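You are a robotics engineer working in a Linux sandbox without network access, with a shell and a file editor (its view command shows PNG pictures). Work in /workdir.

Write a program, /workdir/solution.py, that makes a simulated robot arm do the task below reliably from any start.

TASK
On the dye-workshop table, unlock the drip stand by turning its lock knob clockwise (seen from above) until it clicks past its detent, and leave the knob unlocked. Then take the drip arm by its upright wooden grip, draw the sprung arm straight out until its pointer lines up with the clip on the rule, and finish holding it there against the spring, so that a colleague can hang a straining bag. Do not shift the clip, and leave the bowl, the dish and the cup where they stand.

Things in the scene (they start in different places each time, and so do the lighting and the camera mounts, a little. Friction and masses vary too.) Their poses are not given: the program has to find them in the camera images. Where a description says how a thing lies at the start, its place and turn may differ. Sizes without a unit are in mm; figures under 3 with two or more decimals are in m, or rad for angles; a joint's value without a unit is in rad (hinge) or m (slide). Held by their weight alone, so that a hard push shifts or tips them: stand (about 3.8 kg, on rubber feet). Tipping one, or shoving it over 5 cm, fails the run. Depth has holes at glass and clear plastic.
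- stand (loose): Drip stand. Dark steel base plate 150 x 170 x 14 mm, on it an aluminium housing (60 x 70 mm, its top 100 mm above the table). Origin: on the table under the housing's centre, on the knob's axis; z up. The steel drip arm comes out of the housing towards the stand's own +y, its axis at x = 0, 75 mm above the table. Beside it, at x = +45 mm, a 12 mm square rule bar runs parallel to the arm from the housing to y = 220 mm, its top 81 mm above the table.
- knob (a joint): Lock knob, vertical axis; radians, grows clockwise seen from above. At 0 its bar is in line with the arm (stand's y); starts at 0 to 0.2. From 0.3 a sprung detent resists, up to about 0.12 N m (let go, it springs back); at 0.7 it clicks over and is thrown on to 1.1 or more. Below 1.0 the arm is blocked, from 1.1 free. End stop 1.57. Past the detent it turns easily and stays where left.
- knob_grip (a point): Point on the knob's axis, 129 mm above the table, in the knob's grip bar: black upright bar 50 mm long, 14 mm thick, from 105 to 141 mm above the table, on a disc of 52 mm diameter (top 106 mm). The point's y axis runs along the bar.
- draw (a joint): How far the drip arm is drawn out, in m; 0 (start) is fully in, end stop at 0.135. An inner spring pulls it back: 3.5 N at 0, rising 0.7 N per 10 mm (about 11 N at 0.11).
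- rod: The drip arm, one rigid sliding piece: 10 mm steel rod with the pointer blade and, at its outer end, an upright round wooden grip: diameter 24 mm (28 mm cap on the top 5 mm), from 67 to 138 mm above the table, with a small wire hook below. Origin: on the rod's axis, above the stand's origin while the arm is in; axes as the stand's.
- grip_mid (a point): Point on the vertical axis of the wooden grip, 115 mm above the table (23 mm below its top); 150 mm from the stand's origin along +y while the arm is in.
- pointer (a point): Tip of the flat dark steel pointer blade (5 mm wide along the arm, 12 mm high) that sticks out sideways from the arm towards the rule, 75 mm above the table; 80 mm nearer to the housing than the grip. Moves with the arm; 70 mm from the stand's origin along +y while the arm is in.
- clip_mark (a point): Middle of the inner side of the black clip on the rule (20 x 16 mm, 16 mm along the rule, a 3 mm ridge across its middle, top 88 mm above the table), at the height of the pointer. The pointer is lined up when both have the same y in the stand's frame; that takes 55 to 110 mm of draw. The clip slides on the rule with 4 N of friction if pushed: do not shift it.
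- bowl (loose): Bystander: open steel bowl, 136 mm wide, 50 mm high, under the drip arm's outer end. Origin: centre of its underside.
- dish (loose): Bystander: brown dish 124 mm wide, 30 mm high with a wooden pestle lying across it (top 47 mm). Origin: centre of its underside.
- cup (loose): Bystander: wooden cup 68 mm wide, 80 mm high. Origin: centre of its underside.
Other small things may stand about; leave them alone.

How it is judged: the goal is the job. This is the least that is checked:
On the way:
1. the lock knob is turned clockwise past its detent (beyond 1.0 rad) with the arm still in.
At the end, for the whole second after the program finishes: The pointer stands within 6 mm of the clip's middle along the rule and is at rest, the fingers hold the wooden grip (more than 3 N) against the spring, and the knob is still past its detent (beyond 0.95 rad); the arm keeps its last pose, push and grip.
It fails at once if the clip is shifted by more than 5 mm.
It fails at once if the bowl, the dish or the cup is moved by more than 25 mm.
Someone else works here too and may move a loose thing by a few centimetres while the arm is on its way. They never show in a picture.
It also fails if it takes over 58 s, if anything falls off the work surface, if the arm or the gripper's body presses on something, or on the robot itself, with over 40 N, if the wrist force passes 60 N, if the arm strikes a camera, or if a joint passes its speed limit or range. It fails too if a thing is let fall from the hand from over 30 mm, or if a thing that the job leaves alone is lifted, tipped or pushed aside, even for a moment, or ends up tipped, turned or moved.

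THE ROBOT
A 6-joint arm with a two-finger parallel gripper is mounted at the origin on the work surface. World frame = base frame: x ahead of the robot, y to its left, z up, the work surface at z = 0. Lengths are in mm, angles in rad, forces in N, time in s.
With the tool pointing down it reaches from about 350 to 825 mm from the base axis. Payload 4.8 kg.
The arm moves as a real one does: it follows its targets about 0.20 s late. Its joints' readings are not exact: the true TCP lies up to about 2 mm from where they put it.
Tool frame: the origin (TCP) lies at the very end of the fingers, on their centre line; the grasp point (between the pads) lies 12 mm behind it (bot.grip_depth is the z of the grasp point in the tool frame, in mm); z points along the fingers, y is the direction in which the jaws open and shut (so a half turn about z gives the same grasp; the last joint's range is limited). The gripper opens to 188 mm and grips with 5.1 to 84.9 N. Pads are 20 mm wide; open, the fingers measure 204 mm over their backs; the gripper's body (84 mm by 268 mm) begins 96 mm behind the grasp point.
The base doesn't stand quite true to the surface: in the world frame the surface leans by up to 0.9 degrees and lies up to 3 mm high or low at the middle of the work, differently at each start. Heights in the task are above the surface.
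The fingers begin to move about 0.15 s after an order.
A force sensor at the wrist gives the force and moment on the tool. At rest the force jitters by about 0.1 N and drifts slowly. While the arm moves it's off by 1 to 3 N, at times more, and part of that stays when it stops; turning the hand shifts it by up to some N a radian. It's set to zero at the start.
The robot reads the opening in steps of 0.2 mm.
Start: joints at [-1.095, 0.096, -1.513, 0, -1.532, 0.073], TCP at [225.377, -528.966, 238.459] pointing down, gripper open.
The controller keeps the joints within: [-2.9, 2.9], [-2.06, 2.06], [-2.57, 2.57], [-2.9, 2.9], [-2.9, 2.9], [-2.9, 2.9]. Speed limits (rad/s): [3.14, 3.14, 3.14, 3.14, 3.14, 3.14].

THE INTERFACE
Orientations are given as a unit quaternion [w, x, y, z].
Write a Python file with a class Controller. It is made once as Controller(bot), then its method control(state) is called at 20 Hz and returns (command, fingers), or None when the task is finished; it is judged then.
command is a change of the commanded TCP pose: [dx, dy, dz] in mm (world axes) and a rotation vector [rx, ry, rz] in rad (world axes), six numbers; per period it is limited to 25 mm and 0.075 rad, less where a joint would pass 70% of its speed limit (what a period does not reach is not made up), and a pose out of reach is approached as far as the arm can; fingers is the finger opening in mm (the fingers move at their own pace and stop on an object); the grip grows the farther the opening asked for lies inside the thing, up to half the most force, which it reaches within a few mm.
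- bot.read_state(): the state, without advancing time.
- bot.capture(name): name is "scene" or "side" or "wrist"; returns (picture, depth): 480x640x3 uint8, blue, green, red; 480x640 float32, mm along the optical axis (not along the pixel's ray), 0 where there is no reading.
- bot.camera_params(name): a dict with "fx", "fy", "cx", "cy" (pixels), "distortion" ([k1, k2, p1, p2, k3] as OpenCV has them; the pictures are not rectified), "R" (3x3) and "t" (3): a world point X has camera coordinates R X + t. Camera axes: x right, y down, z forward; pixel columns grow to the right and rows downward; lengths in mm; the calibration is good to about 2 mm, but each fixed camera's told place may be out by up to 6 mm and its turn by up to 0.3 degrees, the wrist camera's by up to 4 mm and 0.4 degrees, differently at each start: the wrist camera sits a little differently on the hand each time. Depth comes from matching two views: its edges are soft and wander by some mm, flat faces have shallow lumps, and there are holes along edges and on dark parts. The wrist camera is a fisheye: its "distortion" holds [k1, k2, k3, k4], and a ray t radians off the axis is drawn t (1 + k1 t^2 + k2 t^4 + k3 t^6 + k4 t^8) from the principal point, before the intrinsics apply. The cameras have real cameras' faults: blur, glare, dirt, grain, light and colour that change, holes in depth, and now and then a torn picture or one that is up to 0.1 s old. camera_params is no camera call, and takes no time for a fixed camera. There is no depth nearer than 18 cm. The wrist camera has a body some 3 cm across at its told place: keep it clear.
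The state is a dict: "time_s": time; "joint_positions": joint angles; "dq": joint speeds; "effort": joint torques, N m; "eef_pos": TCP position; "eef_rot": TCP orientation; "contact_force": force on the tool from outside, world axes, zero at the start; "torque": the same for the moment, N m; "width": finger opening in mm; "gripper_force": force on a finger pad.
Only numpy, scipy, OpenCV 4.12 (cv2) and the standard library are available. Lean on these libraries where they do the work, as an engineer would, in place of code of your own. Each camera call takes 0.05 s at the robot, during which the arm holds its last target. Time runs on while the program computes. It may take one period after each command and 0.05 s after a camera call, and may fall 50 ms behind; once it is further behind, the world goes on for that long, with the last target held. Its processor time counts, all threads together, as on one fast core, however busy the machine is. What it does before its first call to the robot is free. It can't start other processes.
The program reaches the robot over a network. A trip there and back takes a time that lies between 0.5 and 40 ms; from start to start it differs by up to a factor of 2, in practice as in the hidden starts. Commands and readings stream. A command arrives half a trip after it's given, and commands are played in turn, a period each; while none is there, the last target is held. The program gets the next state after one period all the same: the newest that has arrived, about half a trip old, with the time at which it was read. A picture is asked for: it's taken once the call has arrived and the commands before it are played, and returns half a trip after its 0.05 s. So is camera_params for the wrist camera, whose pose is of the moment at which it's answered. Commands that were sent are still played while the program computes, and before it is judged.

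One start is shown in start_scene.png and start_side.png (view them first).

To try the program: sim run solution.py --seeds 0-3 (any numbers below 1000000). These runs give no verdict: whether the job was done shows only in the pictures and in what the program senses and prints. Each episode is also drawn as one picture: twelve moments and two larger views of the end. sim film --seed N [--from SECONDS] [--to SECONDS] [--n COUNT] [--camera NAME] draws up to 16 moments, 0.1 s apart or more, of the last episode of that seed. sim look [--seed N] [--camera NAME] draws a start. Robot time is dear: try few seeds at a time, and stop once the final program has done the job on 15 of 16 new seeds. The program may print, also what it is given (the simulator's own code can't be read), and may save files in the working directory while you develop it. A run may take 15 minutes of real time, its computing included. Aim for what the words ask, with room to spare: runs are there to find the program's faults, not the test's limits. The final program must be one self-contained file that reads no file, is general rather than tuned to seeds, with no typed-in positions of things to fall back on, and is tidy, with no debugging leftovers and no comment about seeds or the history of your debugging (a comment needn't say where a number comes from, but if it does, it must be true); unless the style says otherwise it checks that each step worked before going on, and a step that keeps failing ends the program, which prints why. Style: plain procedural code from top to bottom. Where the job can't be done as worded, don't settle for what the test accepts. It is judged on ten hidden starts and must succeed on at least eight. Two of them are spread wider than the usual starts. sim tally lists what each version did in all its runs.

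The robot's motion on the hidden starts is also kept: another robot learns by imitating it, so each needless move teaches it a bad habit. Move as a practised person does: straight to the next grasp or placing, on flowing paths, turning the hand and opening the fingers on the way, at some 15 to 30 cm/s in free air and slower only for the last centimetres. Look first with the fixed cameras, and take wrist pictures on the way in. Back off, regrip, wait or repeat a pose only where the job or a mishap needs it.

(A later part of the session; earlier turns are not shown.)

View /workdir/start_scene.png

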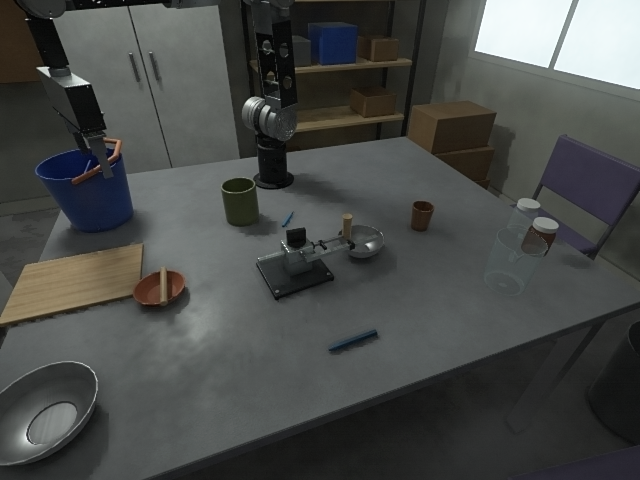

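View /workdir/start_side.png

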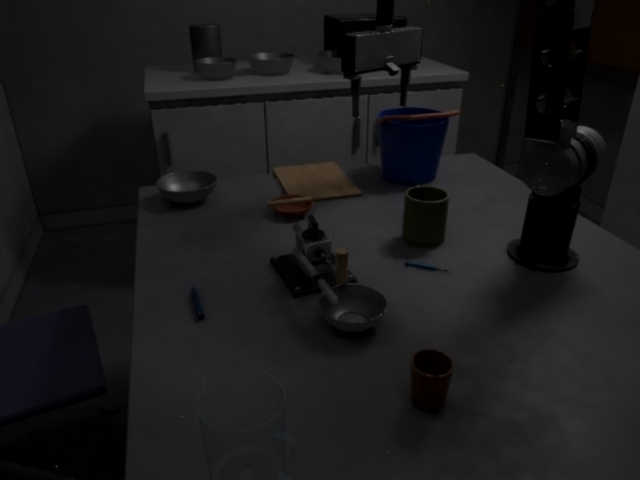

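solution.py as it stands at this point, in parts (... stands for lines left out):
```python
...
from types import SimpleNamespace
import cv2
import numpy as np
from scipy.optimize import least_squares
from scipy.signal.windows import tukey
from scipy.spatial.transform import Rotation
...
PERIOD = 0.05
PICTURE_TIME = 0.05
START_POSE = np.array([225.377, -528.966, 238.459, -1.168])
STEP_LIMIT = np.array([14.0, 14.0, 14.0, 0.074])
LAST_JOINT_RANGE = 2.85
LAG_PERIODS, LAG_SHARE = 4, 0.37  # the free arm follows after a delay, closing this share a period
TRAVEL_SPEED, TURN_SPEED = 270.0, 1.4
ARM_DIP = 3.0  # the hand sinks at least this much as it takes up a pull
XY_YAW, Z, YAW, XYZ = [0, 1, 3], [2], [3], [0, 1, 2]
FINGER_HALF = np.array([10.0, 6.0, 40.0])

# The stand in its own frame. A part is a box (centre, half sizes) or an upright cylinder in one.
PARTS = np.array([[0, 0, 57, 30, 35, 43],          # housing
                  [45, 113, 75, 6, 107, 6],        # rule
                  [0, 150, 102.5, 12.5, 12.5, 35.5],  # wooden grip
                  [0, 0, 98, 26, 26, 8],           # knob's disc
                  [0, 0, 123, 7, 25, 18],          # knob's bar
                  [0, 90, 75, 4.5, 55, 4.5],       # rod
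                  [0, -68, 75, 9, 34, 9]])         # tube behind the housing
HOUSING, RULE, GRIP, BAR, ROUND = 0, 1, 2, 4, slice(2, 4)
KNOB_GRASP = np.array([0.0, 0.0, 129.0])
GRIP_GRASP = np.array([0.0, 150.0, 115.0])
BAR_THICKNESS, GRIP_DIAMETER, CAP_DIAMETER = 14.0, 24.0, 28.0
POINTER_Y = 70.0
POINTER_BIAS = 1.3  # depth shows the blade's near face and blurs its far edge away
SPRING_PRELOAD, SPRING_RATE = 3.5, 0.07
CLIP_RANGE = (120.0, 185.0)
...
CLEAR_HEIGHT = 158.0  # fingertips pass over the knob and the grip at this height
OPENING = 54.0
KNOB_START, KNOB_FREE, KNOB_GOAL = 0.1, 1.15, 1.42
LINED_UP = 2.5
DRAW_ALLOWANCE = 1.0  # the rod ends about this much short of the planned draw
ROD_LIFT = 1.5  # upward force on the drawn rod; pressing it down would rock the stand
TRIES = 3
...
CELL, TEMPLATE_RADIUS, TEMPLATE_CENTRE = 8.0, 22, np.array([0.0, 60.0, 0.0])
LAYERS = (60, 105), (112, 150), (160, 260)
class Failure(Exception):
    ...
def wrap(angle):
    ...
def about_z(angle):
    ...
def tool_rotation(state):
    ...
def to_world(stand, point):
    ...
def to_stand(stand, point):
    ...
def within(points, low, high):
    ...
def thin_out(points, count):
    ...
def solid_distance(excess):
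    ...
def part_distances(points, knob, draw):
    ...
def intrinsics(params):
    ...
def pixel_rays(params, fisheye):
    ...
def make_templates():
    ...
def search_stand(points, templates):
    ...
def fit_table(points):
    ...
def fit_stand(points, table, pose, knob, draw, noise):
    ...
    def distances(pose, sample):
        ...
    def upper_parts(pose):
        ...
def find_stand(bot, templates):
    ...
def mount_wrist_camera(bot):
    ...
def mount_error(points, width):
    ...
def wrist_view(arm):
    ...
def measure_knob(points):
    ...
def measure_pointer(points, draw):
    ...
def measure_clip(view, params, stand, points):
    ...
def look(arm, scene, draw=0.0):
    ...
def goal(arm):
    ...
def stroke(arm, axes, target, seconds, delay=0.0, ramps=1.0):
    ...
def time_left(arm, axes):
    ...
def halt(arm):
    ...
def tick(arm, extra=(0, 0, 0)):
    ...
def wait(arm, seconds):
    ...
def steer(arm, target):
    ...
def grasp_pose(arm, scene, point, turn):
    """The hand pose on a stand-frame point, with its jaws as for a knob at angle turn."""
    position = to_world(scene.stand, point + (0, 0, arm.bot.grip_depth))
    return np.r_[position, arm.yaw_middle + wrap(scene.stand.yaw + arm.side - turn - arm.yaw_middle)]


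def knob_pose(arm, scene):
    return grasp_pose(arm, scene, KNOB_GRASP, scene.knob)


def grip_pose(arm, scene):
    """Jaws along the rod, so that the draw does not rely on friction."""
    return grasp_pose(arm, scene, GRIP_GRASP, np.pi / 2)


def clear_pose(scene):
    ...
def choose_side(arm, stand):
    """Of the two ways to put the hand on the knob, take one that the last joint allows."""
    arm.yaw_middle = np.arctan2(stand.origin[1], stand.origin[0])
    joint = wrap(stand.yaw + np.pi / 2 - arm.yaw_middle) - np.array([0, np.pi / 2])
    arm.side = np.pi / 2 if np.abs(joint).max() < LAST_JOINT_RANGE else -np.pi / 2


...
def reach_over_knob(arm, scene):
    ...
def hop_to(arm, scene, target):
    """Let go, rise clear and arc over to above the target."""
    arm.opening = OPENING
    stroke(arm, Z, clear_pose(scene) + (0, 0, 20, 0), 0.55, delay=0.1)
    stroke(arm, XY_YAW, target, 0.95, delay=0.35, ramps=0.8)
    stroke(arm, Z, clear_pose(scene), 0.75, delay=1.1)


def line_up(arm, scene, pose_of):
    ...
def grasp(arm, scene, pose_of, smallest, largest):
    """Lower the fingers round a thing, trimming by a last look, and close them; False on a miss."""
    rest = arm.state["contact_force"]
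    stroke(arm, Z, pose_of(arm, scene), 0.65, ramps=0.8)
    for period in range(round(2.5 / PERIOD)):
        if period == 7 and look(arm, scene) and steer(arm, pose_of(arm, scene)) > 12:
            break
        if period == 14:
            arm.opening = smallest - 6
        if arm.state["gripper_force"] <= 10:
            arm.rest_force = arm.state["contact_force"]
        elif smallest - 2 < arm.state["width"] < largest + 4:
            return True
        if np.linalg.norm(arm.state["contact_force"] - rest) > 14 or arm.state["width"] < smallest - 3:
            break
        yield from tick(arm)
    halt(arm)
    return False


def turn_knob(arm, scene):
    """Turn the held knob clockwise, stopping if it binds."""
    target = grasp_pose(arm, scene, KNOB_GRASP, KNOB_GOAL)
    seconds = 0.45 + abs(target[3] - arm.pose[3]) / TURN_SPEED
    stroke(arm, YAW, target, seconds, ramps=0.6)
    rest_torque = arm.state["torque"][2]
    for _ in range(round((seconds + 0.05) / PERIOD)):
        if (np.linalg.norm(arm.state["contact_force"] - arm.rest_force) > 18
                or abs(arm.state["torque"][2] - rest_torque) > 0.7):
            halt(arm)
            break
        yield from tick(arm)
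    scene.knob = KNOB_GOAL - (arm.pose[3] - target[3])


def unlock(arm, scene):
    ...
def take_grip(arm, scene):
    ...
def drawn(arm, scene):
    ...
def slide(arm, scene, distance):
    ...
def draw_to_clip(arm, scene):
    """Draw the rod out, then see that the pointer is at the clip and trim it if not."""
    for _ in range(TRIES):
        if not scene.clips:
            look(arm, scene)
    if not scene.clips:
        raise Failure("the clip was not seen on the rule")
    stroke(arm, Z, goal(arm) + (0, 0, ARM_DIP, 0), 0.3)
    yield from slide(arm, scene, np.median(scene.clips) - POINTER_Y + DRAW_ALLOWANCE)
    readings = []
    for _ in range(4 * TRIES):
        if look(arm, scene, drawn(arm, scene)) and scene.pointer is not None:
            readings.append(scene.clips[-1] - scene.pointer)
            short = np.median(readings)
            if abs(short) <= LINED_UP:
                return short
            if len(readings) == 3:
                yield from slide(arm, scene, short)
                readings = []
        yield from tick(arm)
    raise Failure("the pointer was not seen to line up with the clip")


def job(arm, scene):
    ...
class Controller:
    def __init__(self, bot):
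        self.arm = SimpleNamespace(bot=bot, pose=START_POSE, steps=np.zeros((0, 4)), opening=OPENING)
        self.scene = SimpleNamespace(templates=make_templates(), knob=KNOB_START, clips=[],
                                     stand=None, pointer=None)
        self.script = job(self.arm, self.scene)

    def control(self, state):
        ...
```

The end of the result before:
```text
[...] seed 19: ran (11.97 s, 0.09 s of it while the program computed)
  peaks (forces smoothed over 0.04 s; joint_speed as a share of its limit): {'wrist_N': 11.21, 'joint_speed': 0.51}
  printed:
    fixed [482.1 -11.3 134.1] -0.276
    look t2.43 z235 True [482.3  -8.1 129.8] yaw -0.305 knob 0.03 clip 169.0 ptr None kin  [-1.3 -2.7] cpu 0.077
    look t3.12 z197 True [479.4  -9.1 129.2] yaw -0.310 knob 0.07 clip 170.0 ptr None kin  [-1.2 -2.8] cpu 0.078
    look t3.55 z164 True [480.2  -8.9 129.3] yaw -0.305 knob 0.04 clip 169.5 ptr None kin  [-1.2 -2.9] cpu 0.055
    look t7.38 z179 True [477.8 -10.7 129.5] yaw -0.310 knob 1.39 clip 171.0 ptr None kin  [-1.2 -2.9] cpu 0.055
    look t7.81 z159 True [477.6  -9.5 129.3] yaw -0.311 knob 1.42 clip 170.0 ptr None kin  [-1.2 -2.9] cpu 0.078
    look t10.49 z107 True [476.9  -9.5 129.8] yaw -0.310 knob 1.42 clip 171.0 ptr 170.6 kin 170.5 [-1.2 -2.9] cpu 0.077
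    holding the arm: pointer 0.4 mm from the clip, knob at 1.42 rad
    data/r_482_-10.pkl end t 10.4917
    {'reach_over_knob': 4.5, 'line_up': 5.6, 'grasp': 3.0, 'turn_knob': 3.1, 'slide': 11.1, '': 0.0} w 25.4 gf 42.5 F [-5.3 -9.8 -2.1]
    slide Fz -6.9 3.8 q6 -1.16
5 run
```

```bash
cd /workdir; sed -i 's/^ARM_DIP = 3.0 /ARM_DIP = 2.0 /; s/(0, 0, ARM_DIP, 0), 0.3)/(0, 0, ARM_DIP, 0), 0.35)/' solution.py; mv data/r_* old/
cat solution.py devtail.py - > inj1.py <<'E'
# injected faults: stale first estimate with no in-flight fix, half a turn, a miss at the grip
_f2=find_stand;_l2=look;_t2=turn_knob;_g2=grasp;_n={'l':0,'t':0,'g':0}
def find_stand(b,t):
    s=_f2(b,t);s.origin=s.origin+(32,-28,0);s.yaw+=.15;s.axes=s.axes@about_z(.15);return s
def look(*a):
    _n['l']+=1
    return False if _n['l']==1 else _l2(*a)
def turn_knob(arm,scene):
    global KNOB_GOAL
    _n['t']+=1;KNOB_GOAL=.5 if _n['t']==1 else 1.42
    yield from _t2(arm,scene)
    scene.knob=1.42
def grasp(arm,scene,pose_of,a,b):
    if pose_of is grip_pose and not _n['g']:
        _n['g']=1;pose_of=lambda arm,sc:grip_pose(arm,sc)+(0,0,50,0)
    return (yield from _g2(arm,scene,pose_of,a,b))
E
cat solution.py devtail.py - > inj2.py <<'E'
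LAST_JOINT_RANGE=0.1
E
sim run inj1.py --seeds 14; sim run inj2.py --seeds 3
```

```text
seed 14: ran (20.15 s, 0.13 s of it while the program computed)
  peaks (forces smoothed over 0.04 s; joint_speed as a share of its limit): {'wrist_N': 9.56, 'joint_speed': 0.61}
  printed:
    fixed [ 530.6 -148.1  127.5] 0.224
    look t3.08 z195 True [ 535.3 -152.9  130.7] yaw 0.200 knob 0.07 clip 154.5 ptr None kin  [-2.6  0.1] cpu 0.071
    look t3.86 z154 True [ 535.5 -150.8  130.7] yaw 0.190 knob 0.06 clip 153.0 ptr None kin  [-2.5  0.2] cpu 0.062
    look t4.29 z152 True [ 535.5 -150.9  130.1] yaw 0.194 knob 0.06 clip 152.5 ptr None kin  [-2.5  0.2] cpu 0.090
    look t7.38 z180 True [ 534.4 -152.1  129.6] yaw 0.199 knob 0.31 clip 153.5 ptr None kin  [-2.4  0.2] cpu 0.087
    the knob is still locked
    look t8.91 z178 True [ 535.4 -151.2  130. ] yaw 0.199 knob 0.31 clip 153.0 ptr None kin  [-2.4  0.2] cpu 0.059
    look t9.34 z161 True [ 535.2 -151.1  130.6] yaw 0.195 knob 0.30 clip 153.0 ptr None kin  [-2.4  0.2] cpu 0.090
    look t12.92 z181 True [ 533.9 -152.2  129.3] yaw 0.195 knob 1.37 clip 153.5 ptr None kin  [-2.5  0.2] cpu 0.060
    look t13.35 z165 True [ 533.7 -152.6  130.1] yaw 0.195 knob 1.39 clip 153.5 ptr None kin  [-2.5  0.2] cpu 0.070
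    missed the grip
    look t15.62 z179 True [ 534.4 -152.8  129.7] yaw 0.197 knob 1.40 clip 153.5 ptr None kin  [-2.5  0.2] cpu 0.073
    look t16.06 z158 True [ 534.1 -152.8  129.7] yaw 0.197 knob 1.37 clip 153.5 ptr None kin  [-2.5  0.2] cpu 0.083
    look t18.68 z104 True [ 532.8 -153.   129.8] yaw 0.192 knob 1.37 clip 153.5 ptr 154.1 kin 154.3 [-2.5  0.2] cpu 0.074
    holding the arm: pointer 0.6 mm from the clip, knob at 1.37 rad
    data/r_563_-176.pkl end t 18.6833
    {'reach_over_knob': 2.6, 'line_up': 7.5, 'grasp': 2.5, 'turn_knob': 5.3, 'slide': 11.3, '': 0.0} w 25.4 gf 42.5 F [ 2.7 -9.6 -1.4]
    slide Fz -5.3 3.4 q6 -2.08
seed 14 drawn, picture: /workdir/pics/film_25_14.png
1 run
seed 3: ran (8.92 s, 0.13 s of it while the program computed)
  peaks (forces smoothed over 0.04 s; joint_speed as a share of its limit): {'wrist_N': 26.88, 'joint_speed': 0.49}
  printed:
    fixed [ 473.2 -273.7  121.3] 0.059
    look t1.41 z238 True [ 476.1 -276.4  128.6] yaw 0.026 knob 0.10 clip None ptr None kin  [-0.6 -0.5] cpu 0.067
    look t2.08 z193 True [ 474.2 -275.8  127.5] yaw 0.012 knob 0.12 clip None ptr None kin  [-0.5 -0.5] cpu 0.086
    look t2.49 z153 True [ 474.8 -276.   127.6] yaw 0.016 knob 0.12 clip None ptr None kin  [-0.4 -0.5] cpu 0.082
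    look t6.21 z177 True [ 472.5 -277.2  127.4] yaw 0.014 knob 1.41 clip None ptr None kin  [-0.4 -0.4] cpu 0.063
    look t6.62 z156 True [ 472.4 -276.7  127.4] yaw 0.013 knob 1.43 clip None ptr None kin  [-0.4 -0.5] cpu 0.068
    look t7.34 z103 True [ 472.3 -279.2  128. ] yaw 0.012 knob 1.43 clip None ptr None kin  [-0.4 -0.5] cpu 0.063
    look t7.34 z103 True [ 472.7 -280.8  127.4] yaw 0.014 knob 1.43 clip None ptr None kin  [-0.4 -0.5] cpu 0.063
    look t7.34 z103 True [ 472.6 -281.4  127.5] yaw 0.013 knob 1.43 clip None ptr None kin  [-0.4 -0.5] cpu 0.048
    stopped: the clip was not seen on the rule
    data/r_475_-273.pkl end t 7.3417
    {'reach_over_knob': 4.9, 'line_up': 5.7, 'grasp': 11.1, 'turn_knob': 1.6, '': 0.0} w 31.8 gf 12.1 F [-3.7 14.4  8.6]
    slide Fz 0 0 q6 0.07
seed 3 drawn, picture: /workdir/pics/film_26_3.png
1 run
```

```bash
cd /workdir; python3 - <<'E'
s=open('solution.py').read()
def rep(a,b):
    global s
    assert a in s,a
    s=s.replace(a,b)
rep('''    """The hand pose on a stand-frame point, with its jaws as for a knob at angle turn."""''','''    """The hand pose on a stand-frame point, turned so far from the stand's own axes."""''')
rep('scene.stand.yaw + arm.side - turn - arm.yaw_middle','scene.stand.yaw + turn - arm.yaw_middle')
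rep('KNOB_GRASP, scene.knob)','KNOB_GRASP, arm.side - scene.knob)')
rep('KNOB_GRASP, KNOB_GOAL)','KNOB_GRASP, arm.side - KNOB_GOAL)')
rep('''"""Jaws along the rod, so that the draw does not rely on friction."""''','''"""Jaws along the rod, so that the draw needs no friction; the camera is over the rule."""''')
rep('GRIP_GRASP, np.pi / 2)','GRIP_GRASP, 0)')
rep('''    stroke(arm, XY_YAW, target, 0.95, delay=0.35, ramps=0.8)
    stroke(arm, Z, clear_pose(scene), 0.75, delay=1.1)''','''    stroke(arm, XY_YAW, target, seconds, delay=0.35, ramps=0.8)
    stroke(arm, Z, clear_pose(scene), 0.75, delay=seconds + 0.15)''')
rep('''    arm.opening = OPENING
    stroke(arm, Z, clear''','''    arm.opening = OPENING
    seconds = max(0.95, abs(target[3] - goal(arm)[3]) / TURN_SPEED / 0.6)
    stroke(arm, Z, clear''')
rep('largest + 4','largest + 2')
rep('''    """Of the two ways to put the hand on the knob, take one that the last joint allows."""
''','''    """Put the hand on the knob camera towards the rod, or reversed if the last joint forbids."""
''')
rep('''    joint = wrap(stand.yaw + np.pi / 2 - arm.yaw_middle) - np.array([0, np.pi / 2])
    arm.side = np.pi / 2 if np.abs(joint).max() < LAST_JOINT_RANGE else -np.pi / 2''','''    last_joint = wrap(stand.yaw + np.pi / 2 - arm.yaw_middle) - np.array([0, KNOB_GOAL])
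    arm.side = np.pi / 2 if np.abs(last_joint).max() < LAST_JOINT_RANGE else -np.pi / 2''')
rep('''        self.arm = SimpleNamespace(bot=bot, pose=START_POSE, steps=np.zeros((0, 4)), opening=OPENING)
        self.scene = SimpleNamespace(templates=make_templates(), knob=KNOB_START, clips=[],
                                     stand=None, pointer=None)''','''        self.arm = SimpleNamespace(bot=bot, pose=START_POSE, steps=np.zeros((0, 4)), opening=OPENING)
        self.scene = SimpleNamespace(templates=make_templates(), stand=None, knob=KNOB_START,
                                     clips=[], pointer=None)''')
open('solution.py','w').write(s)
E
cat solution.py devtail.py - > inj2.py <<'E'
LAST_JOINT_RANGE=0.1
E
sim run inj2.py --seeds 3; cat solution.py
```

```text
seed 3: ran (13.58 s, 0.13 s of it while the program computed)
  peaks (forces smoothed over 0.04 s; joint_speed as a share of its limit): {'wrist_N': 11.19, 'joint_speed': 0.49}
  printed:
    fixed [ 473.2 -273.7  121.3] 0.059
    look t1.41 z238 True [ 476.1 -276.4  128.6] yaw 0.026 knob 0.10 clip None ptr None kin  [-0.6 -0.5] cpu 0.079
    look t2.08 z193 True [ 474.2 -275.8  127.5] yaw 0.012 knob 0.12 clip None ptr None kin  [-0.5 -0.5] cpu 0.057
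    look t2.49 z153 True [ 474.8 -276.   127.6] yaw 0.016 knob 0.12 clip None ptr None kin  [-0.4 -0.5] cpu 0.052
    look t8.81 z176 True [ 471.6 -276.3  126.7] yaw 0.017 knob 1.43 clip 178.0 ptr None kin  [-0.2 -0.5] cpu 0.066
    look t9.22 z155 True [ 471.8 -275.8  126.6] yaw 0.019 knob 1.43 clip 177.0 ptr None kin  [-0.2 -0.5] cpu 0.060
    look t12.14 z104 True [ 470.5 -275.7  126.3] yaw 0.015 knob 1.43 clip 177.5 ptr 178.0 kin 177.4 [-0.2 -0.5] cpu 0.067
    holding the arm: pointer 0.5 mm from the clip, knob at 1.43 rad
    data/r_475_-273.pkl end t 12.1417
    {'reach_over_knob': 4.9, 'line_up': 5.7, 'grasp': 2.3, 'turn_knob': 1.6, 'slide': 10.0, '': 0.0} w 25.4 gf 42.5 F [  0.5 -11.1  -1.7]
    slide Fz -4.8 2.3 q6 -0.19
seed 3 drawn, picture: /workdir/pics/film_27_3.png
1 run
"""Unlock the drip stand, draw its arm out to the clip and hold it there.

The stand is found by fitting a model of it to depth pictures: first a fixed
camera's, then the wrist camera's on the way in. The steps that move the robot
are generators which yield one command a period; job() runs them in order.
Units are mm, rad, N and s. A hand pose is [x, y, z, yaw], fingers pointing down.
"""
from types import SimpleNamespace

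import cv2
import numpy as np
from scipy.optimize import least_squares
from scipy.signal.windows import tukey
from scipy.spatial.transform import Rotation

# The robot.
PERIOD = 0.05
PICTURE_TIME = 0.05
START_POSE = np.array([225.377, -528.966, 238.459, -1.168])
STEP_LIMIT = np.array([14.0, 14.0, 14.0, 0.074])
LAST_JOINT_RANGE = 2.85
LAG_PERIODS, LAG_SHARE = 4, 0.37  # the free arm follows after a delay, closing this share a period
TRAVEL_SPEED, TURN_SPEED = 270.0, 1.4
ARM_DIP = 2.0  # the hand sinks at least this much as it takes up a pull
XY_YAW, Z, YAW, XYZ = [0, 1, 3], [2], [3], [0, 1, 2]
FINGER_HALF = np.array([10.0, 6.0, 40.0])

# The stand in its own frame. A part is a box (centre, half sizes) or an upright cylinder in one.
PARTS = np.array([[0, 0, 57, 30, 35, 43],          # housing
                  [45, 113, 75, 6, 107, 6],        # rule
                  [0, 150, 102.5, 12.5, 12.5, 35.5],  # wooden grip
                  [0, 0, 98, 26, 26, 8],           # knob's disc
                  [0, 0, 123, 7, 25, 18],          # knob's bar
                  [0, 90, 75, 4.5, 55, 4.5],       # rod
                  [0, -68, 75, 9, 34, 9]])         # tube behind the housing
HOUSING, RULE, GRIP, BAR, ROUND = 0, 1, 2, 4, slice(2, 4)
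KNOB_GRASP = np.array([0.0, 0.0, 129.0])
GRIP_GRASP = np.array([0.0, 150.0, 115.0])
BAR_THICKNESS, GRIP_DIAMETER, CAP_DIAMETER = 14.0, 24.0, 28.0
POINTER_Y = 70.0
POINTER_BIAS = 1.3  # depth shows the blade's near face and blurs its far edge away
SPRING_PRELOAD, SPRING_RATE = 3.5, 0.07
CLIP_RANGE = (120.0, 185.0)

# The job.
CLEAR_HEIGHT = 158.0  # fingertips pass over the knob and the grip at this height
OPENING = 54.0
KNOB_START, KNOB_FREE, KNOB_GOAL = 0.1, 1.15, 1.42
LINED_UP = 2.5
DRAW_ALLOWANCE = 1.0  # the rod ends about this much short of the planned draw
ROD_LIFT = 1.5  # upward force on the drawn rod; pressing it down would rock the stand
TRIES = 3

# The search for the stand in a plan view of the table.
CELL, TEMPLATE_RADIUS, TEMPLATE_CENTRE = 8.0, 22, np.array([0.0, 60.0, 0.0])
LAYERS = (60, 105), (112, 150), (160, 260)


class Failure(Exception):
    """A step did not work and the job cannot go on."""


# ---------------------------------------------------------------- geometry

def wrap(angle):
    return (angle + np.pi) % (2 * np.pi) - np.pi


def about_z(angle):
    c, s = np.cos(angle), np.sin(angle)
    return np.array([[c, -s, 0], [s, c, 0], [0, 0, 1]])


def tool_rotation(state):
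    return Rotation.from_quat(state["eef_rot"], scalar_first=True)


def to_world(stand, point):
    return stand.origin + point @ stand.axes.T


def to_stand(stand, point):
    return (point - stand.origin) @ stand.axes


def within(points, low, high):
    return np.all([(values > a) & (values < b) for values, a, b in zip(points.T, low, high)], axis=0)


def thin_out(points, count):
    return points[::max(1, len(points) // count)]


def solid_distance(excess):
    """Signed distance to a solid, given the excess over its size along each axis."""
    return np.sqrt((np.maximum(excess, 0) ** 2).sum(0)) + np.minimum(excess.max(0), 0)


def part_distances(points, knob, draw):
    """Distances of stand-frame points to the stand's parts, one row a part."""
    offsets = np.ascontiguousarray(points.T)[:, None] - PARTS.T[:3, :, None]
    offsets[1, GRIP] -= draw
    offsets[:, BAR] = about_z(knob) @ offsets[:, BAR]
    offsets[:2, ROUND] = np.hypot(*offsets[:2, ROUND]) * np.array([1, 0])[:, None, None]
    return solid_distance(np.abs(offsets) - PARTS.T[3:, :, None])


# ---------------------------------------------------------------- seeing

def intrinsics(params):
    return np.array([[params["fx"], 0, params["cx"]], [0, params["fy"], params["cy"]], [0, 0, 1]])


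def pixel_rays(params, fisheye):
    """The ray through each pixel, scaled to depth 1."""
    pixels = np.dstack(np.meshgrid(np.arange(640.0), np.arange(480.0)))
    undistort = cv2.fisheye.undistortPoints if fisheye else cv2.undistortPoints
    flat = undistort(pixels.reshape(-1, 1, 2), intrinsics(params), np.asarray(params["distortion"]))
    return np.dstack([flat.reshape(pixels.shape), np.ones(pixels.shape[:2])])


def make_templates():
    """Plan views of the stand at each turn: positive where a layer is filled, negative beside."""
    side = 2 * TEMPLATE_RADIUS + 1
    cells = (np.mgrid[:side, :side].reshape(2, -1).T - TEMPLATE_RADIUS) * CELL
    templates = {}
    for yaw in np.radians(np.arange(-180, 180, 8)):
        points = np.c_[cells, np.zeros(len(cells))] @ about_z(yaw) + TEMPLATE_CENTRE
        near = within(points[:, :2], (-65, -110), (85, 230))
        layers = []
        for height, weight in (78, 1.0), (128, 2.0):
            distance = part_distances(points + (0, 0, height), KNOB_START, 0).min(0)
            layers.append(weight * (distance < 8) - 0.7 * (near & (distance > 16)))
        templates[yaw] = np.float32(np.stack(layers + [-1.0 * near], -1).reshape(side, side, 3))
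    return templates


def search_stand(points, templates):
    """Rough [x, y, z, yaw] of the stand among points levelled to the table."""
    points = points[points[:, 2] < LAYERS[-1][1]]
    if len(points) < 50:
        return None
    corner = points[:, :2].min(0) - TEMPLATE_RADIUS * CELL
    cells = np.round((points[:, :2] - corner) / CELL).astype(int)
    plan = np.zeros((*(cells.max(0) + TEMPLATE_RADIUS + 2), 3), np.float32)
    for layer, (low, high) in enumerate(LAYERS):
        rows, columns = cells[(points[:, 2] > low) & (points[:, 2] < high)].T
        plan[rows, columns, layer] = 1
    matches = []
    for yaw, template in templates.items():
        _, score, _, place = cv2.minMaxLoc(cv2.matchTemplate(plan, template, cv2.TM_CCORR))
        matches.append((score, place[::-1], yaw))
    _, cell, yaw = max(matches)
    centre = corner + (np.array(cell) + TEMPLATE_RADIUS) * CELL
    return np.r_[np.r_[centre, 0] - about_z(yaw) @ TEMPLATE_CENTRE, yaw]


def fit_table(points):
    """A frame on the table's surface, or None if too little of it shows."""
    low = thin_out(points[np.abs(points[:, 2]) < 35], 1500)
    if len(low) < 200:
        return None
    design, flat = np.c_[low[:, :2], np.ones(len(low))], slice(None)
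    for tolerance in 10, 6, 4, 3, 3:
        plane = np.linalg.lstsq(design[flat], low[flat, 2], rcond=None)[0]
        flat = np.abs(design @ plane - low[:, 2]) < tolerance
    return SimpleNamespace(origin=np.array([0, 0, plane[2]]),
                           axes=Rotation.from_rotvec([plane[1], -plane[0], 0]).as_matrix())


def fit_stand(points, table, pose, knob, draw, noise):
    """Refine a rough pose on levelled points; None unless the model then explains them."""
    def distances(pose, sample):
        return part_distances((sample - pose[:3]) @ about_z(pose[3]), knob, draw)

    def upper_parts(pose):
        return points[within((points - pose[:3]) @ about_z(pose[3]), (-45, -105, 68), (65, 225, 150))]

    for gate, scale, count in (16, 2 * noise, 200), (4 * noise, noise, 900):
        sample = thin_out(upper_parts(pose), count)
        sample = sample[np.abs(distances(pose, sample).min(0)) < gate]
        if len(sample) < 60:
            return None
        pose = least_squares(lambda p: distances(p, sample).min(0), pose, loss="soft_l1",
                             f_scale=scale, x_scale=[1, 1, 1, 0.01], ftol=1e-3, max_nfev=8).x
    close = np.abs(distances(pose, upper_parts(pose))) < 2.5 * noise
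    if close[[HOUSING, RULE]].sum(1).min() < 20 or close.any(0).mean() < 0.7:
        return None
    return SimpleNamespace(origin=to_world(table, pose[:3]), yaw=wrap(pose[3]),
                           axes=table.axes @ about_z(pose[3]))


def find_stand(bot, templates):
    """The stand as a fixed camera sees it, anywhere within the arm's reach."""
    for name in ("scene", "side") * TRIES:
        params = bot.camera_params(name)
        depth = bot.capture(name)[1]
        points = (pixel_rays(params, False)[depth > 0] * depth[depth > 0, None] - params["t"]) @ params["R"]
        reach = np.hypot(points[:, 0], points[:, 1])
        points = points[(reach > 200) & (reach < 950) & (points[:, 0] > 150)]
        table = fit_table(points)
        if table is None:
            continue
        points = to_stand(table, points)
        points = points[points[:, 2] > LAYERS[0][0]]
        pose = search_stand(points, templates)
        stand = None if pose is None else fit_stand(points, table, pose, KNOB_START, 0, noise=3.0)
        if stand:
            return stand
    raise Failure("the fixed cameras do not show the stand")


def mount_wrist_camera(bot):
    """The wrist camera's lens and its told place on the hand; the arm must be at rest."""
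    params = bot.camera_params("wrist")
    state = bot.read_state()
    hand = tool_rotation(state).as_matrix()
    axes = hand.T @ params["R"].T
    rays = pixel_rays(params, True).reshape(-1, 3)
    central = np.flatnonzero(np.hypot(rays[:, 0], rays[:, 1]) < 1.3)
    return SimpleNamespace(params=params, axes=axes, pixels=central, rays=rays[central] @ axes.T,
                           told=(-params["t"] @ params["R"] - state["eef_pos"]) @ hand, errors=[])


def mount_error(points, width):
    """How far from their true place the open fingers appear in tool-frame points, or None."""
    points = points[within(points, (-16, -width / 2 - 16, -38), (20, width / 2 + 16, -14))]
    side = np.sign(points[:, 1])
    if min((side > 0).sum(), (side < 0).sum()) < 20:
        return None
    centres = np.outer(side, [0, width / 2 + FINGER_HALF[1], 0]) - (0, 0, FINGER_HALF[2])
    fit = least_squares(lambda e: solid_distance((np.abs(points - centres - (*e, 0)) - FINGER_HALF).T),
                        [0.0, 0.0], loss="cauchy", ftol=1e-3, max_nfev=12)
    return np.r_[fit.x, 0] if np.abs(fit.x).max() < 8 else None


def wrist_view(arm):
    """A wrist picture with the camera's pose and the world points seen, less the fingers."""
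    camera = arm.camera
    before = arm.bot.read_state()
    picture, depth = arm.bot.capture("wrist")
    after = arm.bot.read_state()
    share = np.clip(1 - PICTURE_TIME / max(after["time_s"] - before["time_s"], 1e-3), 0, 1)
    position = (1 - share) * before["eef_pos"] + share * after["eef_pos"]
    hand = Rotation.concatenate([tool_rotation(before), tool_rotation(after)])
    hand = hand.mean([1 - share, share]).as_matrix()

    depth = depth.ravel()[camera.pixels]
    points = (camera.rays * depth[:, None] + camera.told).compress(depth > 0, axis=0)
    width = after["width"]
    if abs(width - OPENING) < 1 and position[2] > CLEAR_HEIGHT - 10:
        error = mount_error(points, width)
        if error is not None:
            camera.errors.append(error)
    error = np.median(camera.errors, axis=0) if camera.errors else np.zeros(3)
    points = points - error
    fingers = (np.abs(points[:, 0]) < 22) & (np.abs(points[:, 1]) > width / 2 - 4) & (points[:, 2] < 6)
    return SimpleNamespace(picture=picture, points=points[~fingers] @ hand.T + position,
                           origin=position + hand @ (camera.told - error), axes=hand @ camera.axes)


def measure_knob(points):
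    """The knob's angle from stand-frame points on top of its bar, or None."""
    bar = points[within(points, (-30, -30, 136), (30, 30, 146)), :2]
    for _ in range(2):
        if len(bar) < 40:
            return None
        spread, axes = np.linalg.eigh(np.cov(bar.T))
        bar = bar[np.abs(bar @ axes[:, 0]) < BAR_THICKNESS]
    if spread[1] < 3 * spread[0]:
        return None
    return (np.arctan2(*axes[:, 1]) + np.pi / 4) % np.pi - np.pi / 4


def measure_pointer(points, draw):
    """The pointer's y from stand-frame points on top of its blade, or None."""
    y = POINTER_Y + draw
    blade = points[within(points, (9, y - 22, 76), (31, y + 22, 86)), 1]
    return np.median(blade) - POINTER_BIAS if len(blade) >= 10 else None


def measure_clip(view, params, stand, points):
    """The clip's y: the dark stretch of the rule, if the rule is also higher there; or None."""
    ys = np.arange(CLIP_RANGE[0] - 20, CLIP_RANGE[1] + 20, 0.5)
    strip = np.stack(np.meshgrid(np.arange(42.0, 49.0), ys, [83.0]), -1).reshape(-1, 1, 3)
    pixels = cv2.fisheye.projectPoints(to_stand(view, to_world(stand, strip)), np.zeros(3), np.zeros(3),
                                       intrinsics(params), np.asarray(params["distortion"]))[0]
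    grey = np.float32(cv2.cvtColor(view.picture, cv2.COLOR_BGR2GRAY))
    shade = cv2.remap(grey, np.float32(pixels.reshape(len(ys), -1, 2)), None, cv2.INTER_LINEAR).mean(1)
    centres = ys[(ys >= CLIP_RANGE[0]) & (ys <= CLIP_RANGE[1])]
    apart = np.abs(ys - centres[:, None])
    inside, beside = apart <= 8, (apart > 8) & (apart <= 15)
    contrast = 1 - (inside @ shade / inside.sum(1)) / (beside @ shade / beside.sum(1) + 1)
    clip = centres[np.argmax(contrast)]
    top = points[within(points, (40, ys[0], 76), (50, ys[-1], 92))]
    on_clip = np.abs(top[:, 1] - clip) < 5
    if max(contrast) < 0.12 or not 0 < on_clip.sum() < len(top):
        return None
    return clip if np.median(top[on_clip, 2]) > np.median(top[:, 2]) + 1.5 else None


def look(arm, scene, draw=0.0):
    """Update the scene from one wrist picture; False if the stand was not recognised."""
    view = wrist_view(arm)
    old = scene.stand
    points = view.points[within(to_stand(old, view.points), (-170, -190, -40), (190, 320, 170))]
    table = fit_table(points)
    if table is None:
        return False
    levelled = to_stand(table, points)
    levelled = levelled[levelled[:, 2] > LAYERS[0][0]]
    pose = np.r_[to_stand(table, old.origin)[:2], 0, old.yaw]
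    stand = fit_stand(levelled, table, pose, scene.knob, draw, noise=1.2)
    if stand is None:
        similar = {yaw: t for yaw, t in scene.templates.items() if abs(wrap(yaw - old.yaw)) < 0.55}
        pose = search_stand(levelled, similar)
        stand = None if pose is None else fit_stand(levelled, table, pose, scene.knob, draw, noise=1.2)
    if stand is None:
        return False
    scene.stand = stand
    points = to_stand(stand, to_world(table, levelled))
    knob = measure_knob(points)
    scene.knob = scene.knob if knob is None else knob
    clip = measure_clip(view, arm.camera.params, stand, points)
    if clip is not None:
        scene.clips.append(clip)
    scene.pointer = measure_pointer(points, draw) if draw > 0 else None
    return True


# ---------------------------------------------------------------- moving
# arm.pose is the pose commanded so far and arm.steps the changes planned for the
# coming periods. Strokes are added on top of each other, so that they blend.

def goal(arm):
    return arm.pose + arm.steps.sum(0)


def stroke(arm, axes, target, seconds, delay=0.0, ramps=1.0):
    """Plan a smooth move of these axes to the target; ramps is the share not at full speed."""
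    first, count = round(delay / PERIOD), max(1, round(seconds / PERIOD))
    profile = tukey(count + 2, ramps)[1:-1]
    change = (target - goal(arm))[axes]
    arm.steps = np.pad(arm.steps, ((0, max(0, first + count - len(arm.steps))), (0, 0)))
    arm.steps[first:first + count, axes] += np.outer(profile / profile.sum(), change)


def time_left(arm, axes):
    return PERIOD * len(np.trim_zeros(np.abs(arm.steps[:, axes]).sum(1), "b"))


def halt(arm):
    """Drop the plan and command the place where the hand is now."""
    arm.steps = np.r_[arm.state["eef_pos"] - arm.pose[:3], 0][None]


def tick(arm, extra=(0, 0, 0)):
    """Send one period's command; what exceeds the step limit goes into the next."""
    wanted = arm.steps[:1].sum(0) + (*extra, 0)
    step = np.clip(wanted, -STEP_LIMIT, STEP_LIMIT)
    arm.steps = arm.steps[1:]
    if (step != wanted).any():
        arm.steps = arm.steps if len(arm.steps) else np.zeros((1, 4))
        arm.steps[0] += wanted - step
    arm.pose = arm.pose + step
    yield np.r_[step[:3], 0, 0, step[3]], arm.opening


def wait(arm, seconds):
    for _ in range(round(seconds / PERIOD)):
        yield from tick(arm)


def steer(arm, target):
    """Blend in a sideways correction towards the target; returns its size."""
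    miss = np.hypot(*(target - goal(arm))[:2])
    stroke(arm, XY_YAW, target, 0.3 + miss / 150)
    return miss


def grasp_pose(arm, scene, point, turn):
    """The hand pose on a stand-frame point, turned so far from the stand's own axes."""
    position = to_world(scene.stand, point + (0, 0, arm.bot.grip_depth))
    return np.r_[position, arm.yaw_middle + wrap(scene.stand.yaw + turn - arm.yaw_middle)]


def knob_pose(arm, scene):
    return grasp_pose(arm, scene, KNOB_GRASP, arm.side - scene.knob)


def grip_pose(arm, scene):
    """Jaws along the rod, so that the draw needs no friction; the camera is over the rule."""
    return grasp_pose(arm, scene, GRIP_GRASP, 0)


def clear_pose(scene):
    return np.r_[to_world(scene.stand, np.array([0, 0, CLEAR_HEIGHT])), 0]


def choose_side(arm, stand):
    """Put the hand on the knob camera towards the rod, or reversed if the last joint forbids."""
    arm.yaw_middle = np.arctan2(stand.origin[1], stand.origin[0])
    last_joint = wrap(stand.yaw + np.pi / 2 - arm.yaw_middle) - np.array([0, KNOB_GOAL])
    arm.side = np.pi / 2 if np.abs(last_joint).max() < LAST_JOINT_RANGE else -np.pi / 2


# ---------------------------------------------------------------- the steps

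def reach_over_knob(arm, scene):
    """Sweep to the knob, turning the hand and sinking on the way, with one look in flight."""
    target = knob_pose(arm, scene)
    change = target - arm.pose
    seconds = max(np.hypot(*change[:2]) / TRAVEL_SPEED, abs(change[3]) / TURN_SPEED, 1.0) / 0.8
    stroke(arm, XY_YAW, target, seconds, ramps=0.4)
    stroke(arm, Z, clear_pose(scene), 1.4, delay=max(0, seconds - 0.85), ramps=0.7)
    yield from wait(arm, seconds - 0.45)
    if look(arm, scene):
        steer(arm, knob_pose(arm, scene))


def hop_to(arm, scene, target):
    """Let go, rise clear and arc over to above the target."""
    arm.opening = OPENING
    seconds = max(0.95, abs(target[3] - goal(arm)[3]) / TURN_SPEED / 0.6)
    stroke(arm, Z, clear_pose(scene) + (0, 0, 20, 0), 0.55, delay=0.1)
    stroke(arm, XY_YAW, target, seconds, delay=0.35, ramps=0.8)
    stroke(arm, Z, clear_pose(scene), 0.75, delay=seconds + 0.15)


def line_up(arm, scene, pose_of):
    """Look as the sideways motion dies away, until the fingers can straddle the target."""
    for _ in range(2 * TRIES):
        yield from wait(arm, time_left(arm, XY_YAW) + 0.15)
        if look(arm, scene) and steer(arm, pose_of(arm, scene)) < 10:
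            return
    raise Failure("the wrist camera does not show the stand at rest below the hand")


def grasp(arm, scene, pose_of, smallest, largest):
    """Lower the fingers round a thing, trimming by a last look, and close them; False on a miss."""
    rest = arm.state["contact_force"]
    stroke(arm, Z, pose_of(arm, scene), 0.65, ramps=0.8)
    for period in range(round(2.5 / PERIOD)):
        if period == 7 and look(arm, scene) and steer(arm, pose_of(arm, scene)) > 12:
            break
        if period == 14:
            arm.opening = smallest - 6
        if arm.state["gripper_force"] <= 10:
            arm.rest_force = arm.state["contact_force"]
        elif smallest - 2 < arm.state["width"] < largest + 2:
            return True
        if np.linalg.norm(arm.state["contact_force"] - rest) > 14 or arm.state["width"] < smallest - 3:
            break
        yield from tick(arm)
    halt(arm)
    return False


def turn_knob(arm, scene):
    """Turn the held knob clockwise, stopping if it binds."""
    target = grasp_pose(arm, scene, KNOB_GRASP, arm.side - KNOB_GOAL)
    seconds = 0.45 + abs(target[3] - arm.pose[3]) / TURN_SPEED
    stroke(arm, YAW, target, seconds, ramps=0.6)
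    rest_torque = arm.state["torque"][2]
    for _ in range(round((seconds + 0.05) / PERIOD)):
        if (np.linalg.norm(arm.state["contact_force"] - arm.rest_force) > 18
                or abs(arm.state["torque"][2] - rest_torque) > 0.7):
            halt(arm)
            break
        yield from tick(arm)
    scene.knob = KNOB_GOAL - (arm.pose[3] - target[3])


def unlock(arm, scene):
    """Turn the knob past its detent; ends above the grip with the knob checked from there."""
    for _ in range(TRIES):
        yield from line_up(arm, scene, knob_pose)
        held = yield from grasp(arm, scene, knob_pose, BAR_THICKNESS, BAR_THICKNESS)
        if held:
            yield from turn_knob(arm, scene)
            hop_to(arm, scene, grip_pose(arm, scene))
            yield from line_up(arm, scene, grip_pose)
            if scene.knob > KNOB_FREE:
                return
        print("the knob is still locked" if held else "missed the knob's bar")
        hop_to(arm, scene, knob_pose(arm, scene))
    yield from wait(arm, time_left(arm, Z))
    raise Failure("the knob could not be unlocked")


def take_grip(arm, scene):
    for _ in range(TRIES):
        if (yield from grasp(arm, scene, grip_pose, GRIP_DIAMETER, CAP_DIAMETER)):
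            return
        print("missed the grip")
        hop_to(arm, scene, grip_pose(arm, scene))
        yield from line_up(arm, scene, grip_pose)
    raise Failure("the grip could not be taken")


def drawn(arm, scene):
    """How far the held rod is out, going by the hand's place."""
    return to_stand(scene.stand, arm.state["eef_pos"])[1] - GRIP_GRASP[1]


def slide(arm, scene, distance):
    """Move the held rod along itself and come to rest.

    The arm gives under the spring by several mm. That sag is how far the hand
    trails the place where the unloaded arm would be, and is added to the command.
    """
    across, along, up = scene.stand.axes.T
    seconds = 0.4 + abs(distance) / 100
    end = arm.state["eef_pos"] @ along + distance
    stroke(arm, XYZ, goal(arm) + np.r_[distance * along, 0], seconds, ramps=0.8)
    unloaded = arm.pose[:3] @ along
    commands, places = [unloaded] * LAG_PERIODS, []
    made_up = goal(arm)[:3] @ along - end
    for _ in range(round((seconds + 2) / PERIOD)):
        push = arm.state["contact_force"] - arm.rest_force
        if -push @ along > SPRING_PRELOAD + SPRING_RATE * drawn(arm, scene) + 10:
            halt(arm)
            yield from wait(arm, 0.2)
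            raise Failure("the drip arm is jammed")
        if arm.state["gripper_force"] < 3 or arm.state["width"] < GRIP_DIAMETER - 3:
            raise Failure("the grip slipped out of the fingers")
        places.append(arm.state["eef_pos"] @ along)
        if not time_left(arm, XYZ) and np.abs(np.array(places[-3:]) - end).max() < 0.8:
            break
        unloaded += LAG_SHARE * (commands[-LAG_PERIODS] - unloaded)
        more = 0.3 * (unloaded - places[-1] - made_up)
        made_up += more
        give_up = np.clip(0.05 * (push @ up + ROD_LIFT), -0.5, 0.5)
        give_across = 0.05 * (push @ across - np.clip(push @ across, -2, 2))
        yield from tick(arm, more * along + give_up * up + give_across * across)
        commands.append(arm.pose[:3] @ along)


def draw_to_clip(arm, scene):
    """Draw the rod out, then see that the pointer is at the clip and trim it if not."""
    for _ in range(TRIES):
        if not scene.clips:
            look(arm, scene)
    if not scene.clips:
        raise Failure("the clip was not seen on the rule")
    stroke(arm, Z, goal(arm) + (0, 0, ARM_DIP, 0), 0.35)
    yield from slide(arm, scene, np.median(scene.clips) - POINTER_Y + DRAW_ALLOWANCE)
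    readings = []
    for _ in range(4 * TRIES):
        if look(arm, scene, drawn(arm, scene)) and scene.pointer is not None:
            readings.append(scene.clips[-1] - scene.pointer)
            short = np.median(readings)
            if abs(short) <= LINED_UP:
                return short
            if len(readings) == 3:
                yield from slide(arm, scene, short)
                readings = []
        yield from tick(arm)
    raise Failure("the pointer was not seen to line up with the clip")


def job(arm, scene):
    arm.camera = mount_wrist_camera(arm.bot)
    scene.stand = find_stand(arm.bot, scene.templates)
    choose_side(arm, scene.stand)
    yield from reach_over_knob(arm, scene)
    yield from unlock(arm, scene)
    yield from take_grip(arm, scene)
    short = yield from draw_to_clip(arm, scene)
    if scene.knob < KNOB_FREE:
        raise Failure("the knob is no longer unlocked")
    print(f"holding the arm: pointer {abs(short):.1f} mm from the clip, knob at {scene.knob:.2f} rad")


class Controller:
    def __init__(self, bot):
        self.arm = SimpleNamespace(bot=bot, pose=START_POSE, steps=np.zeros((0, 4)), opening=OPENING)
        self.scene = SimpleNamespace(templates=make_templates(), stand=None, knob=KNOB_START,
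                                     clips=[], pointer=None)
        self.script = job(self.arm, self.scene)

    def control(self, state):
        self.arm.state = state
        try:
            return next(self.script, None)
        except Failure as reason:
            print("stopped:", reason)
            return None
```

```bash
cd /workdir; python3 - <<'E'
s=open('solution.py').read()
def rep(a,b):
    global s
    assert a in s,a
    s=s.replace(a,b)
a=s.index('PARTS = np');b=s.index('HOUSING, RULE, GRIP')
s=s[:a]+'''PARTS = np.array([[0, 0, 57, 30, 35, 43],             # housing
                  [45, 113, 75, 6, 107, 6],           # rule
                  [0, 150, 102.5, 12.5, 12.5, 35.5],  # wooden grip (round)
                  [0, 0, 98, 26, 26, 8],              # knob's disc (round)
                  [0, 0, 123, 7, 25, 18],             # knob's bar
                  [0, 90, 75, 4.5, 55, 4.5],          # rod
                  [0, -68, 75, 9, 34, 9]])            # tube behind the housing
'''+s[b:]
rep('''def to_world(stand, point):
    return stand.origin + point @ stand.axes.T''','''def to_world(frame, point):
    return frame.origin + point @ frame.axes.T''')
rep('''def to_stand(stand, point):
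    return (point - stand.origin) @ stand.axes''','''def to_frame(frame, point):
    return (point - frame.origin) @ frame.axes''')
rep('to_stand(','to_frame(')
rep('DRAW_ALLOWANCE = 1.0','DRAW_ALLOWANCE = 1.5')
rep('''        if period == 7 and look''','''        if period == look_at and look''')
rep('period == 14','period == close_at')
rep('''    rest = arm.state["contact_force"]
    stroke(arm, Z, pose_of''','''    rest = arm.state["contact_force"]
    look_at, close_at = 7, 14  # periods: fingertips just above the thing, and nearly down
    stroke(arm, Z, pose_of''')
rep('FINGER_HALF = np.array([10.0, 6.0, 40.0])','FINGER_HALF = np.array([10.0, 6.0, 40.0])  # half sizes of a finger as a box')
rep('LINED_UP = 2.5','LINED_UP = 2.5  # a pointer seen farther than this from the clip is trimmed')
rep('XY_YAW, Z, YAW, XYZ = [0, 1, 3], [2], [3], [0, 1, 2]\n','')
rep('''
# The stand in its own''','''XY_YAW, Z, YAW, XYZ = [0, 1, 3], [2], [3], [0, 1, 2]  # groups of a pose's axes

# The stand in its own''')
rep('''        depth = bot.capture(name)[1]
        points = (pixel_rays(params, False)[depth > 0] * depth[depth > 0, None] - params["t"]) @ params["R"]''','''        depth = bot.capture(name)[1]
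        points = (pixel_rays(params, fisheye=False) * depth[..., None])[depth > 0]
        points = (points - params["t"]) @ params["R"]''')
rep('pixel_rays(params, True)','pixel_rays(params, fisheye=True)')
rep('''    """Let go, rise clear and arc over to above the target."""''','''    """Let go and plan an arc that rises clear and ends above the target."""''')
open('solution.py','w').write(s)
t=s.replace('''    if close[[HOUSING''','''    M.append((noise,close[[HOUSING, RULE]].sum(1).min(),close.any(0).mean()))
    if close[[HOUSING''').replace('''    if max(contrast) <''','''    K.append((max(contrast),np.median(top[on_clip, 2])-np.median(top[:, 2])))
    if max(contrast) <''')+'''
M=[];K=[]
import glob,pickle
N=SimpleNamespace
class B:
    def camera_params(s,n):return s.p
    def capture(s,n):s.st=s.st2;return s.im
    def read_state(s):return s.st
T=make_templates()
for f in glob.glob('old/r_*'):
    L=pickle.load(open(f,'rb'));b=B();b.st2=0;b.p=L['scene_p'];b.im=L['pics'][0][1];st=find_stand(b,T)
    b.p=L['wrist_p'];b.st=L['ticks'][0][0];arm=N(bot=b,camera=mount_wrist_camera(b));sc=N(templates=T,stand=st,knob=.1,clips=[])
    for i,((n,im,a,c),(t,ok,st,draw)) in enumerate(zip([p for p in L['pics'] if p[0]=='wrist'],L['looks'])):
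        b.st,b.st2,b.im=a,c,im
        if i==3:sc.knob=1.42
        look(arm,sc,draw)
M=np.array(M)
for n in(3,1.2):print(n,(M[:,0]==n).sum(),np.percentile(M[M[:,0]==n,1:],[0,10,50],axis=0).T)
print(np.percentile(K,[0,10,50],axis=0).T)
'''
open('marg.py','w').write(t)
E
python3 marg.py; awk 'length>105' solution.py
```

```text
3 14 [[227.         265.2        339.        ]
 [  0.93634686   0.9585139    0.96744963]]
1.2 87 [[4.94000000e+02 5.62400000e+02 8.83000000e+02]
 [7.37331334e-01 7.90967756e-01 9.12188729e-01]]
[[0.2299188  0.34410027 0.51149981]
 [3.02758354 3.64993131 4.21337396]]
```

```bash
cd /workdir; cat >> marg.py <<'E'
W=M[M[:,0]==1.2,2];print(W[:36].reshape(-1,6).round(2) if 0 else np.round(W,2))
E
python3 marg.py | tail -7; sed -i 's/close.any(0).mean() < 0.7/close.any(0).mean() < 0.6/' solution.py; OMP_NUM_THREADS=1 python3 chk2.py old/r_5[0-6]*.pkl | grep -v '\[\[\|\]\]'
```

```text
[0.92 0.92 0.92 0.9  0.91 0.76 0.92 0.92 0.91 0.91 0.9  0.76 0.93 0.93
 0.91 0.9  0.91 0.79 0.93 0.91 0.92 0.91 0.91 0.85 0.84 0.85 0.84 0.92
 0.93 0.92 0.91 0.91 0.74 0.92 0.92 0.92 0.91 0.9  0.76 0.92 0.92 0.92
 0.9  0.9  0.84 0.93 0.92 0.92 0.9  0.9  0.76 0.91 0.93 0.92 0.9  0.9
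 0.76 0.91 0.93 0.92 0.91 0.9  0.8  0.92 0.92 0.91 0.92 0.91 0.78 0.91
 0.92 0.92 0.91 0.9  0.79 0.93 0.92 0.92 0.9  0.89 0.77 0.92 0.93 0.91
 0.92 0.89 0.84]
Traceback (most recent call last):
  File "/workdir/chk2.py", line 14, in <module>
    b.st,b.st2,b.im=a,c,im;v=S.wrist_view(arm);Q=S.to_stand(st,v.points)
                                                 ^^^^^^^^^^
AttributeError: module 'solution' has no attribute 'to_stand'. Did you mean: 'fit_stand'?
```

```bash
cd /workdir; python3 - <<'E'
for f in('solution.py','marg.py'):
    s=open(f).read()
    s=s.replace('mean() < 0.6','mean() < 0.7')
    s=s.replace('''    offsets = np.ascontiguousarray(points.T)[:, None] - PARTS.T[:3, :, None]
    offsets[1, GRIP] -= draw
''','''    parts = PARTS.copy()
    parts[GRIP, 1] += draw
    parts[ROD, [1, 4]] += draw / 2
    offsets = np.ascontiguousarray(points.T)[:, None] - parts.T[:3, :, None]
''').replace('- PARTS.T[3:, :, None])','- parts.T[3:, :, None])').replace('HOUSING, RULE, GRIP, BAR, ROUND = 0, 1, 2, 4, slice(2, 4)','HOUSING, RULE, GRIP, BAR, ROD, ROUND = 0, 1, 2, 4, 5, slice(2, 4)')
    open(f,'w').write(s)
E
python3 marg.py | head -6; sim run solution.py --seeds 100-107
```

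```text
3 14 [[227.         265.2        339.        ]
 [  0.93634686   0.9585139    0.96744963]]
1.2 87 [[4.94000000e+02 5.62400000e+02 8.83000000e+02]
 [8.58298382e-01 8.83533195e-01 9.12188729e-01]]
[[0.2299188  0.34410027 0.51149981]
 [3.02758354 3.64916432 4.22833961]]
seed 100: ran (12.22 s, 0.07 s of it while the program computed)
  peaks (forces smoothed over 0.04 s; joint_speed as a share of its limit): {'wrist_N': 10.38, 'joint_speed': 0.51}
  printed:
    holding the arm: pointer 0.2 mm from the clip, knob at 1.41 rad
seed 101: ran (11.34 s, 0.08 s of it while the program computed)
  peaks (forces smoothed over 0.04 s; joint_speed as a share of its limit): {'wrist_N': 10.12, 'joint_speed': 0.49}
  printed:
    holding the arm: pointer 0.1 mm from the clip, knob at 1.43 rad
seed 102: ran (12.05 s, 0.08 s of it while the program computed)
  peaks (forces smoothed over 0.04 s; joint_speed as a share of its limit): {'wrist_N': 11.69, 'joint_speed': 0.48}
  printed:
    holding the arm: pointer 0.2 mm from the clip, knob at 1.43 rad
seed 103: ran (11.34 s, 0.17 s of it while the program computed)
  peaks (forces smoothed over 0.04 s; joint_speed as a share of its limit): {'wrist_N': 8.18, 'joint_speed': 0.51}
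  printed:
    holding the arm: pointer 0.0 mm from the clip, knob at 1.40 rad
seed 104: ran (11.78 s, 0.13 s of it while the program computed)
  peaks (forces smoothed over 0.04 s; joint_speed as a share of its limit): {'wrist_N': 9.96, 'joint_speed': 0.51}
  printed:
    holding the arm: pointer 0.6 mm from the clip, knob at 1.39 rad
seed 105: ran (11.92 s, 0.12 s of it while the program computed)
  peaks (forces smoothed over 0.04 s; joint_speed as a share of its limit): {'wrist_N': 9.68, 'joint_speed': 0.51}
  printed:
    holding the arm: pointer 0.2 mm from the clip, knob at 1.40 rad
seed 106: ran (11.69 s, 0.13 s of it while the program computed)
  peaks (forces smoothed over 0.04 s; joint_speed as a share of its limit): {'wrist_N': 9.16, 'joint_speed': 0.51}
  printed:
    holding the arm: pointer 0.7 mm from the clip, knob at 1.42 rad
seed 107: ran (11.89 s, 0.1 s of it while the program computed)
  peaks (forces smoothed over 0.04 s; joint_speed as a share of its limit): {'wrist_N': 11.33, 'joint_speed': 0.51}
  printed:
    holding the arm: pointer 0.7 mm from the clip, knob at 1.38 rad
seed 100 drawn, picture: /workdir/pics/film_35_100.png
seed 101 drawn, picture: /workdir/pics/film_35_101.png
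seed 102 drawn, picture: /workdir/pics/film_35_102.png
seed 103 drawn, picture: /workdir/pics/film_35_103.png
seed 104 drawn, picture: /workdir/pics/film_35_104.png
seed 105 drawn, picture: /workdir/pics/film_35_105.png
seed 106 drawn, picture: /workdir/pics/film_35_106.png
seed 107 drawn, picture: /workdir/pics/film_35_107.png
8 run
```

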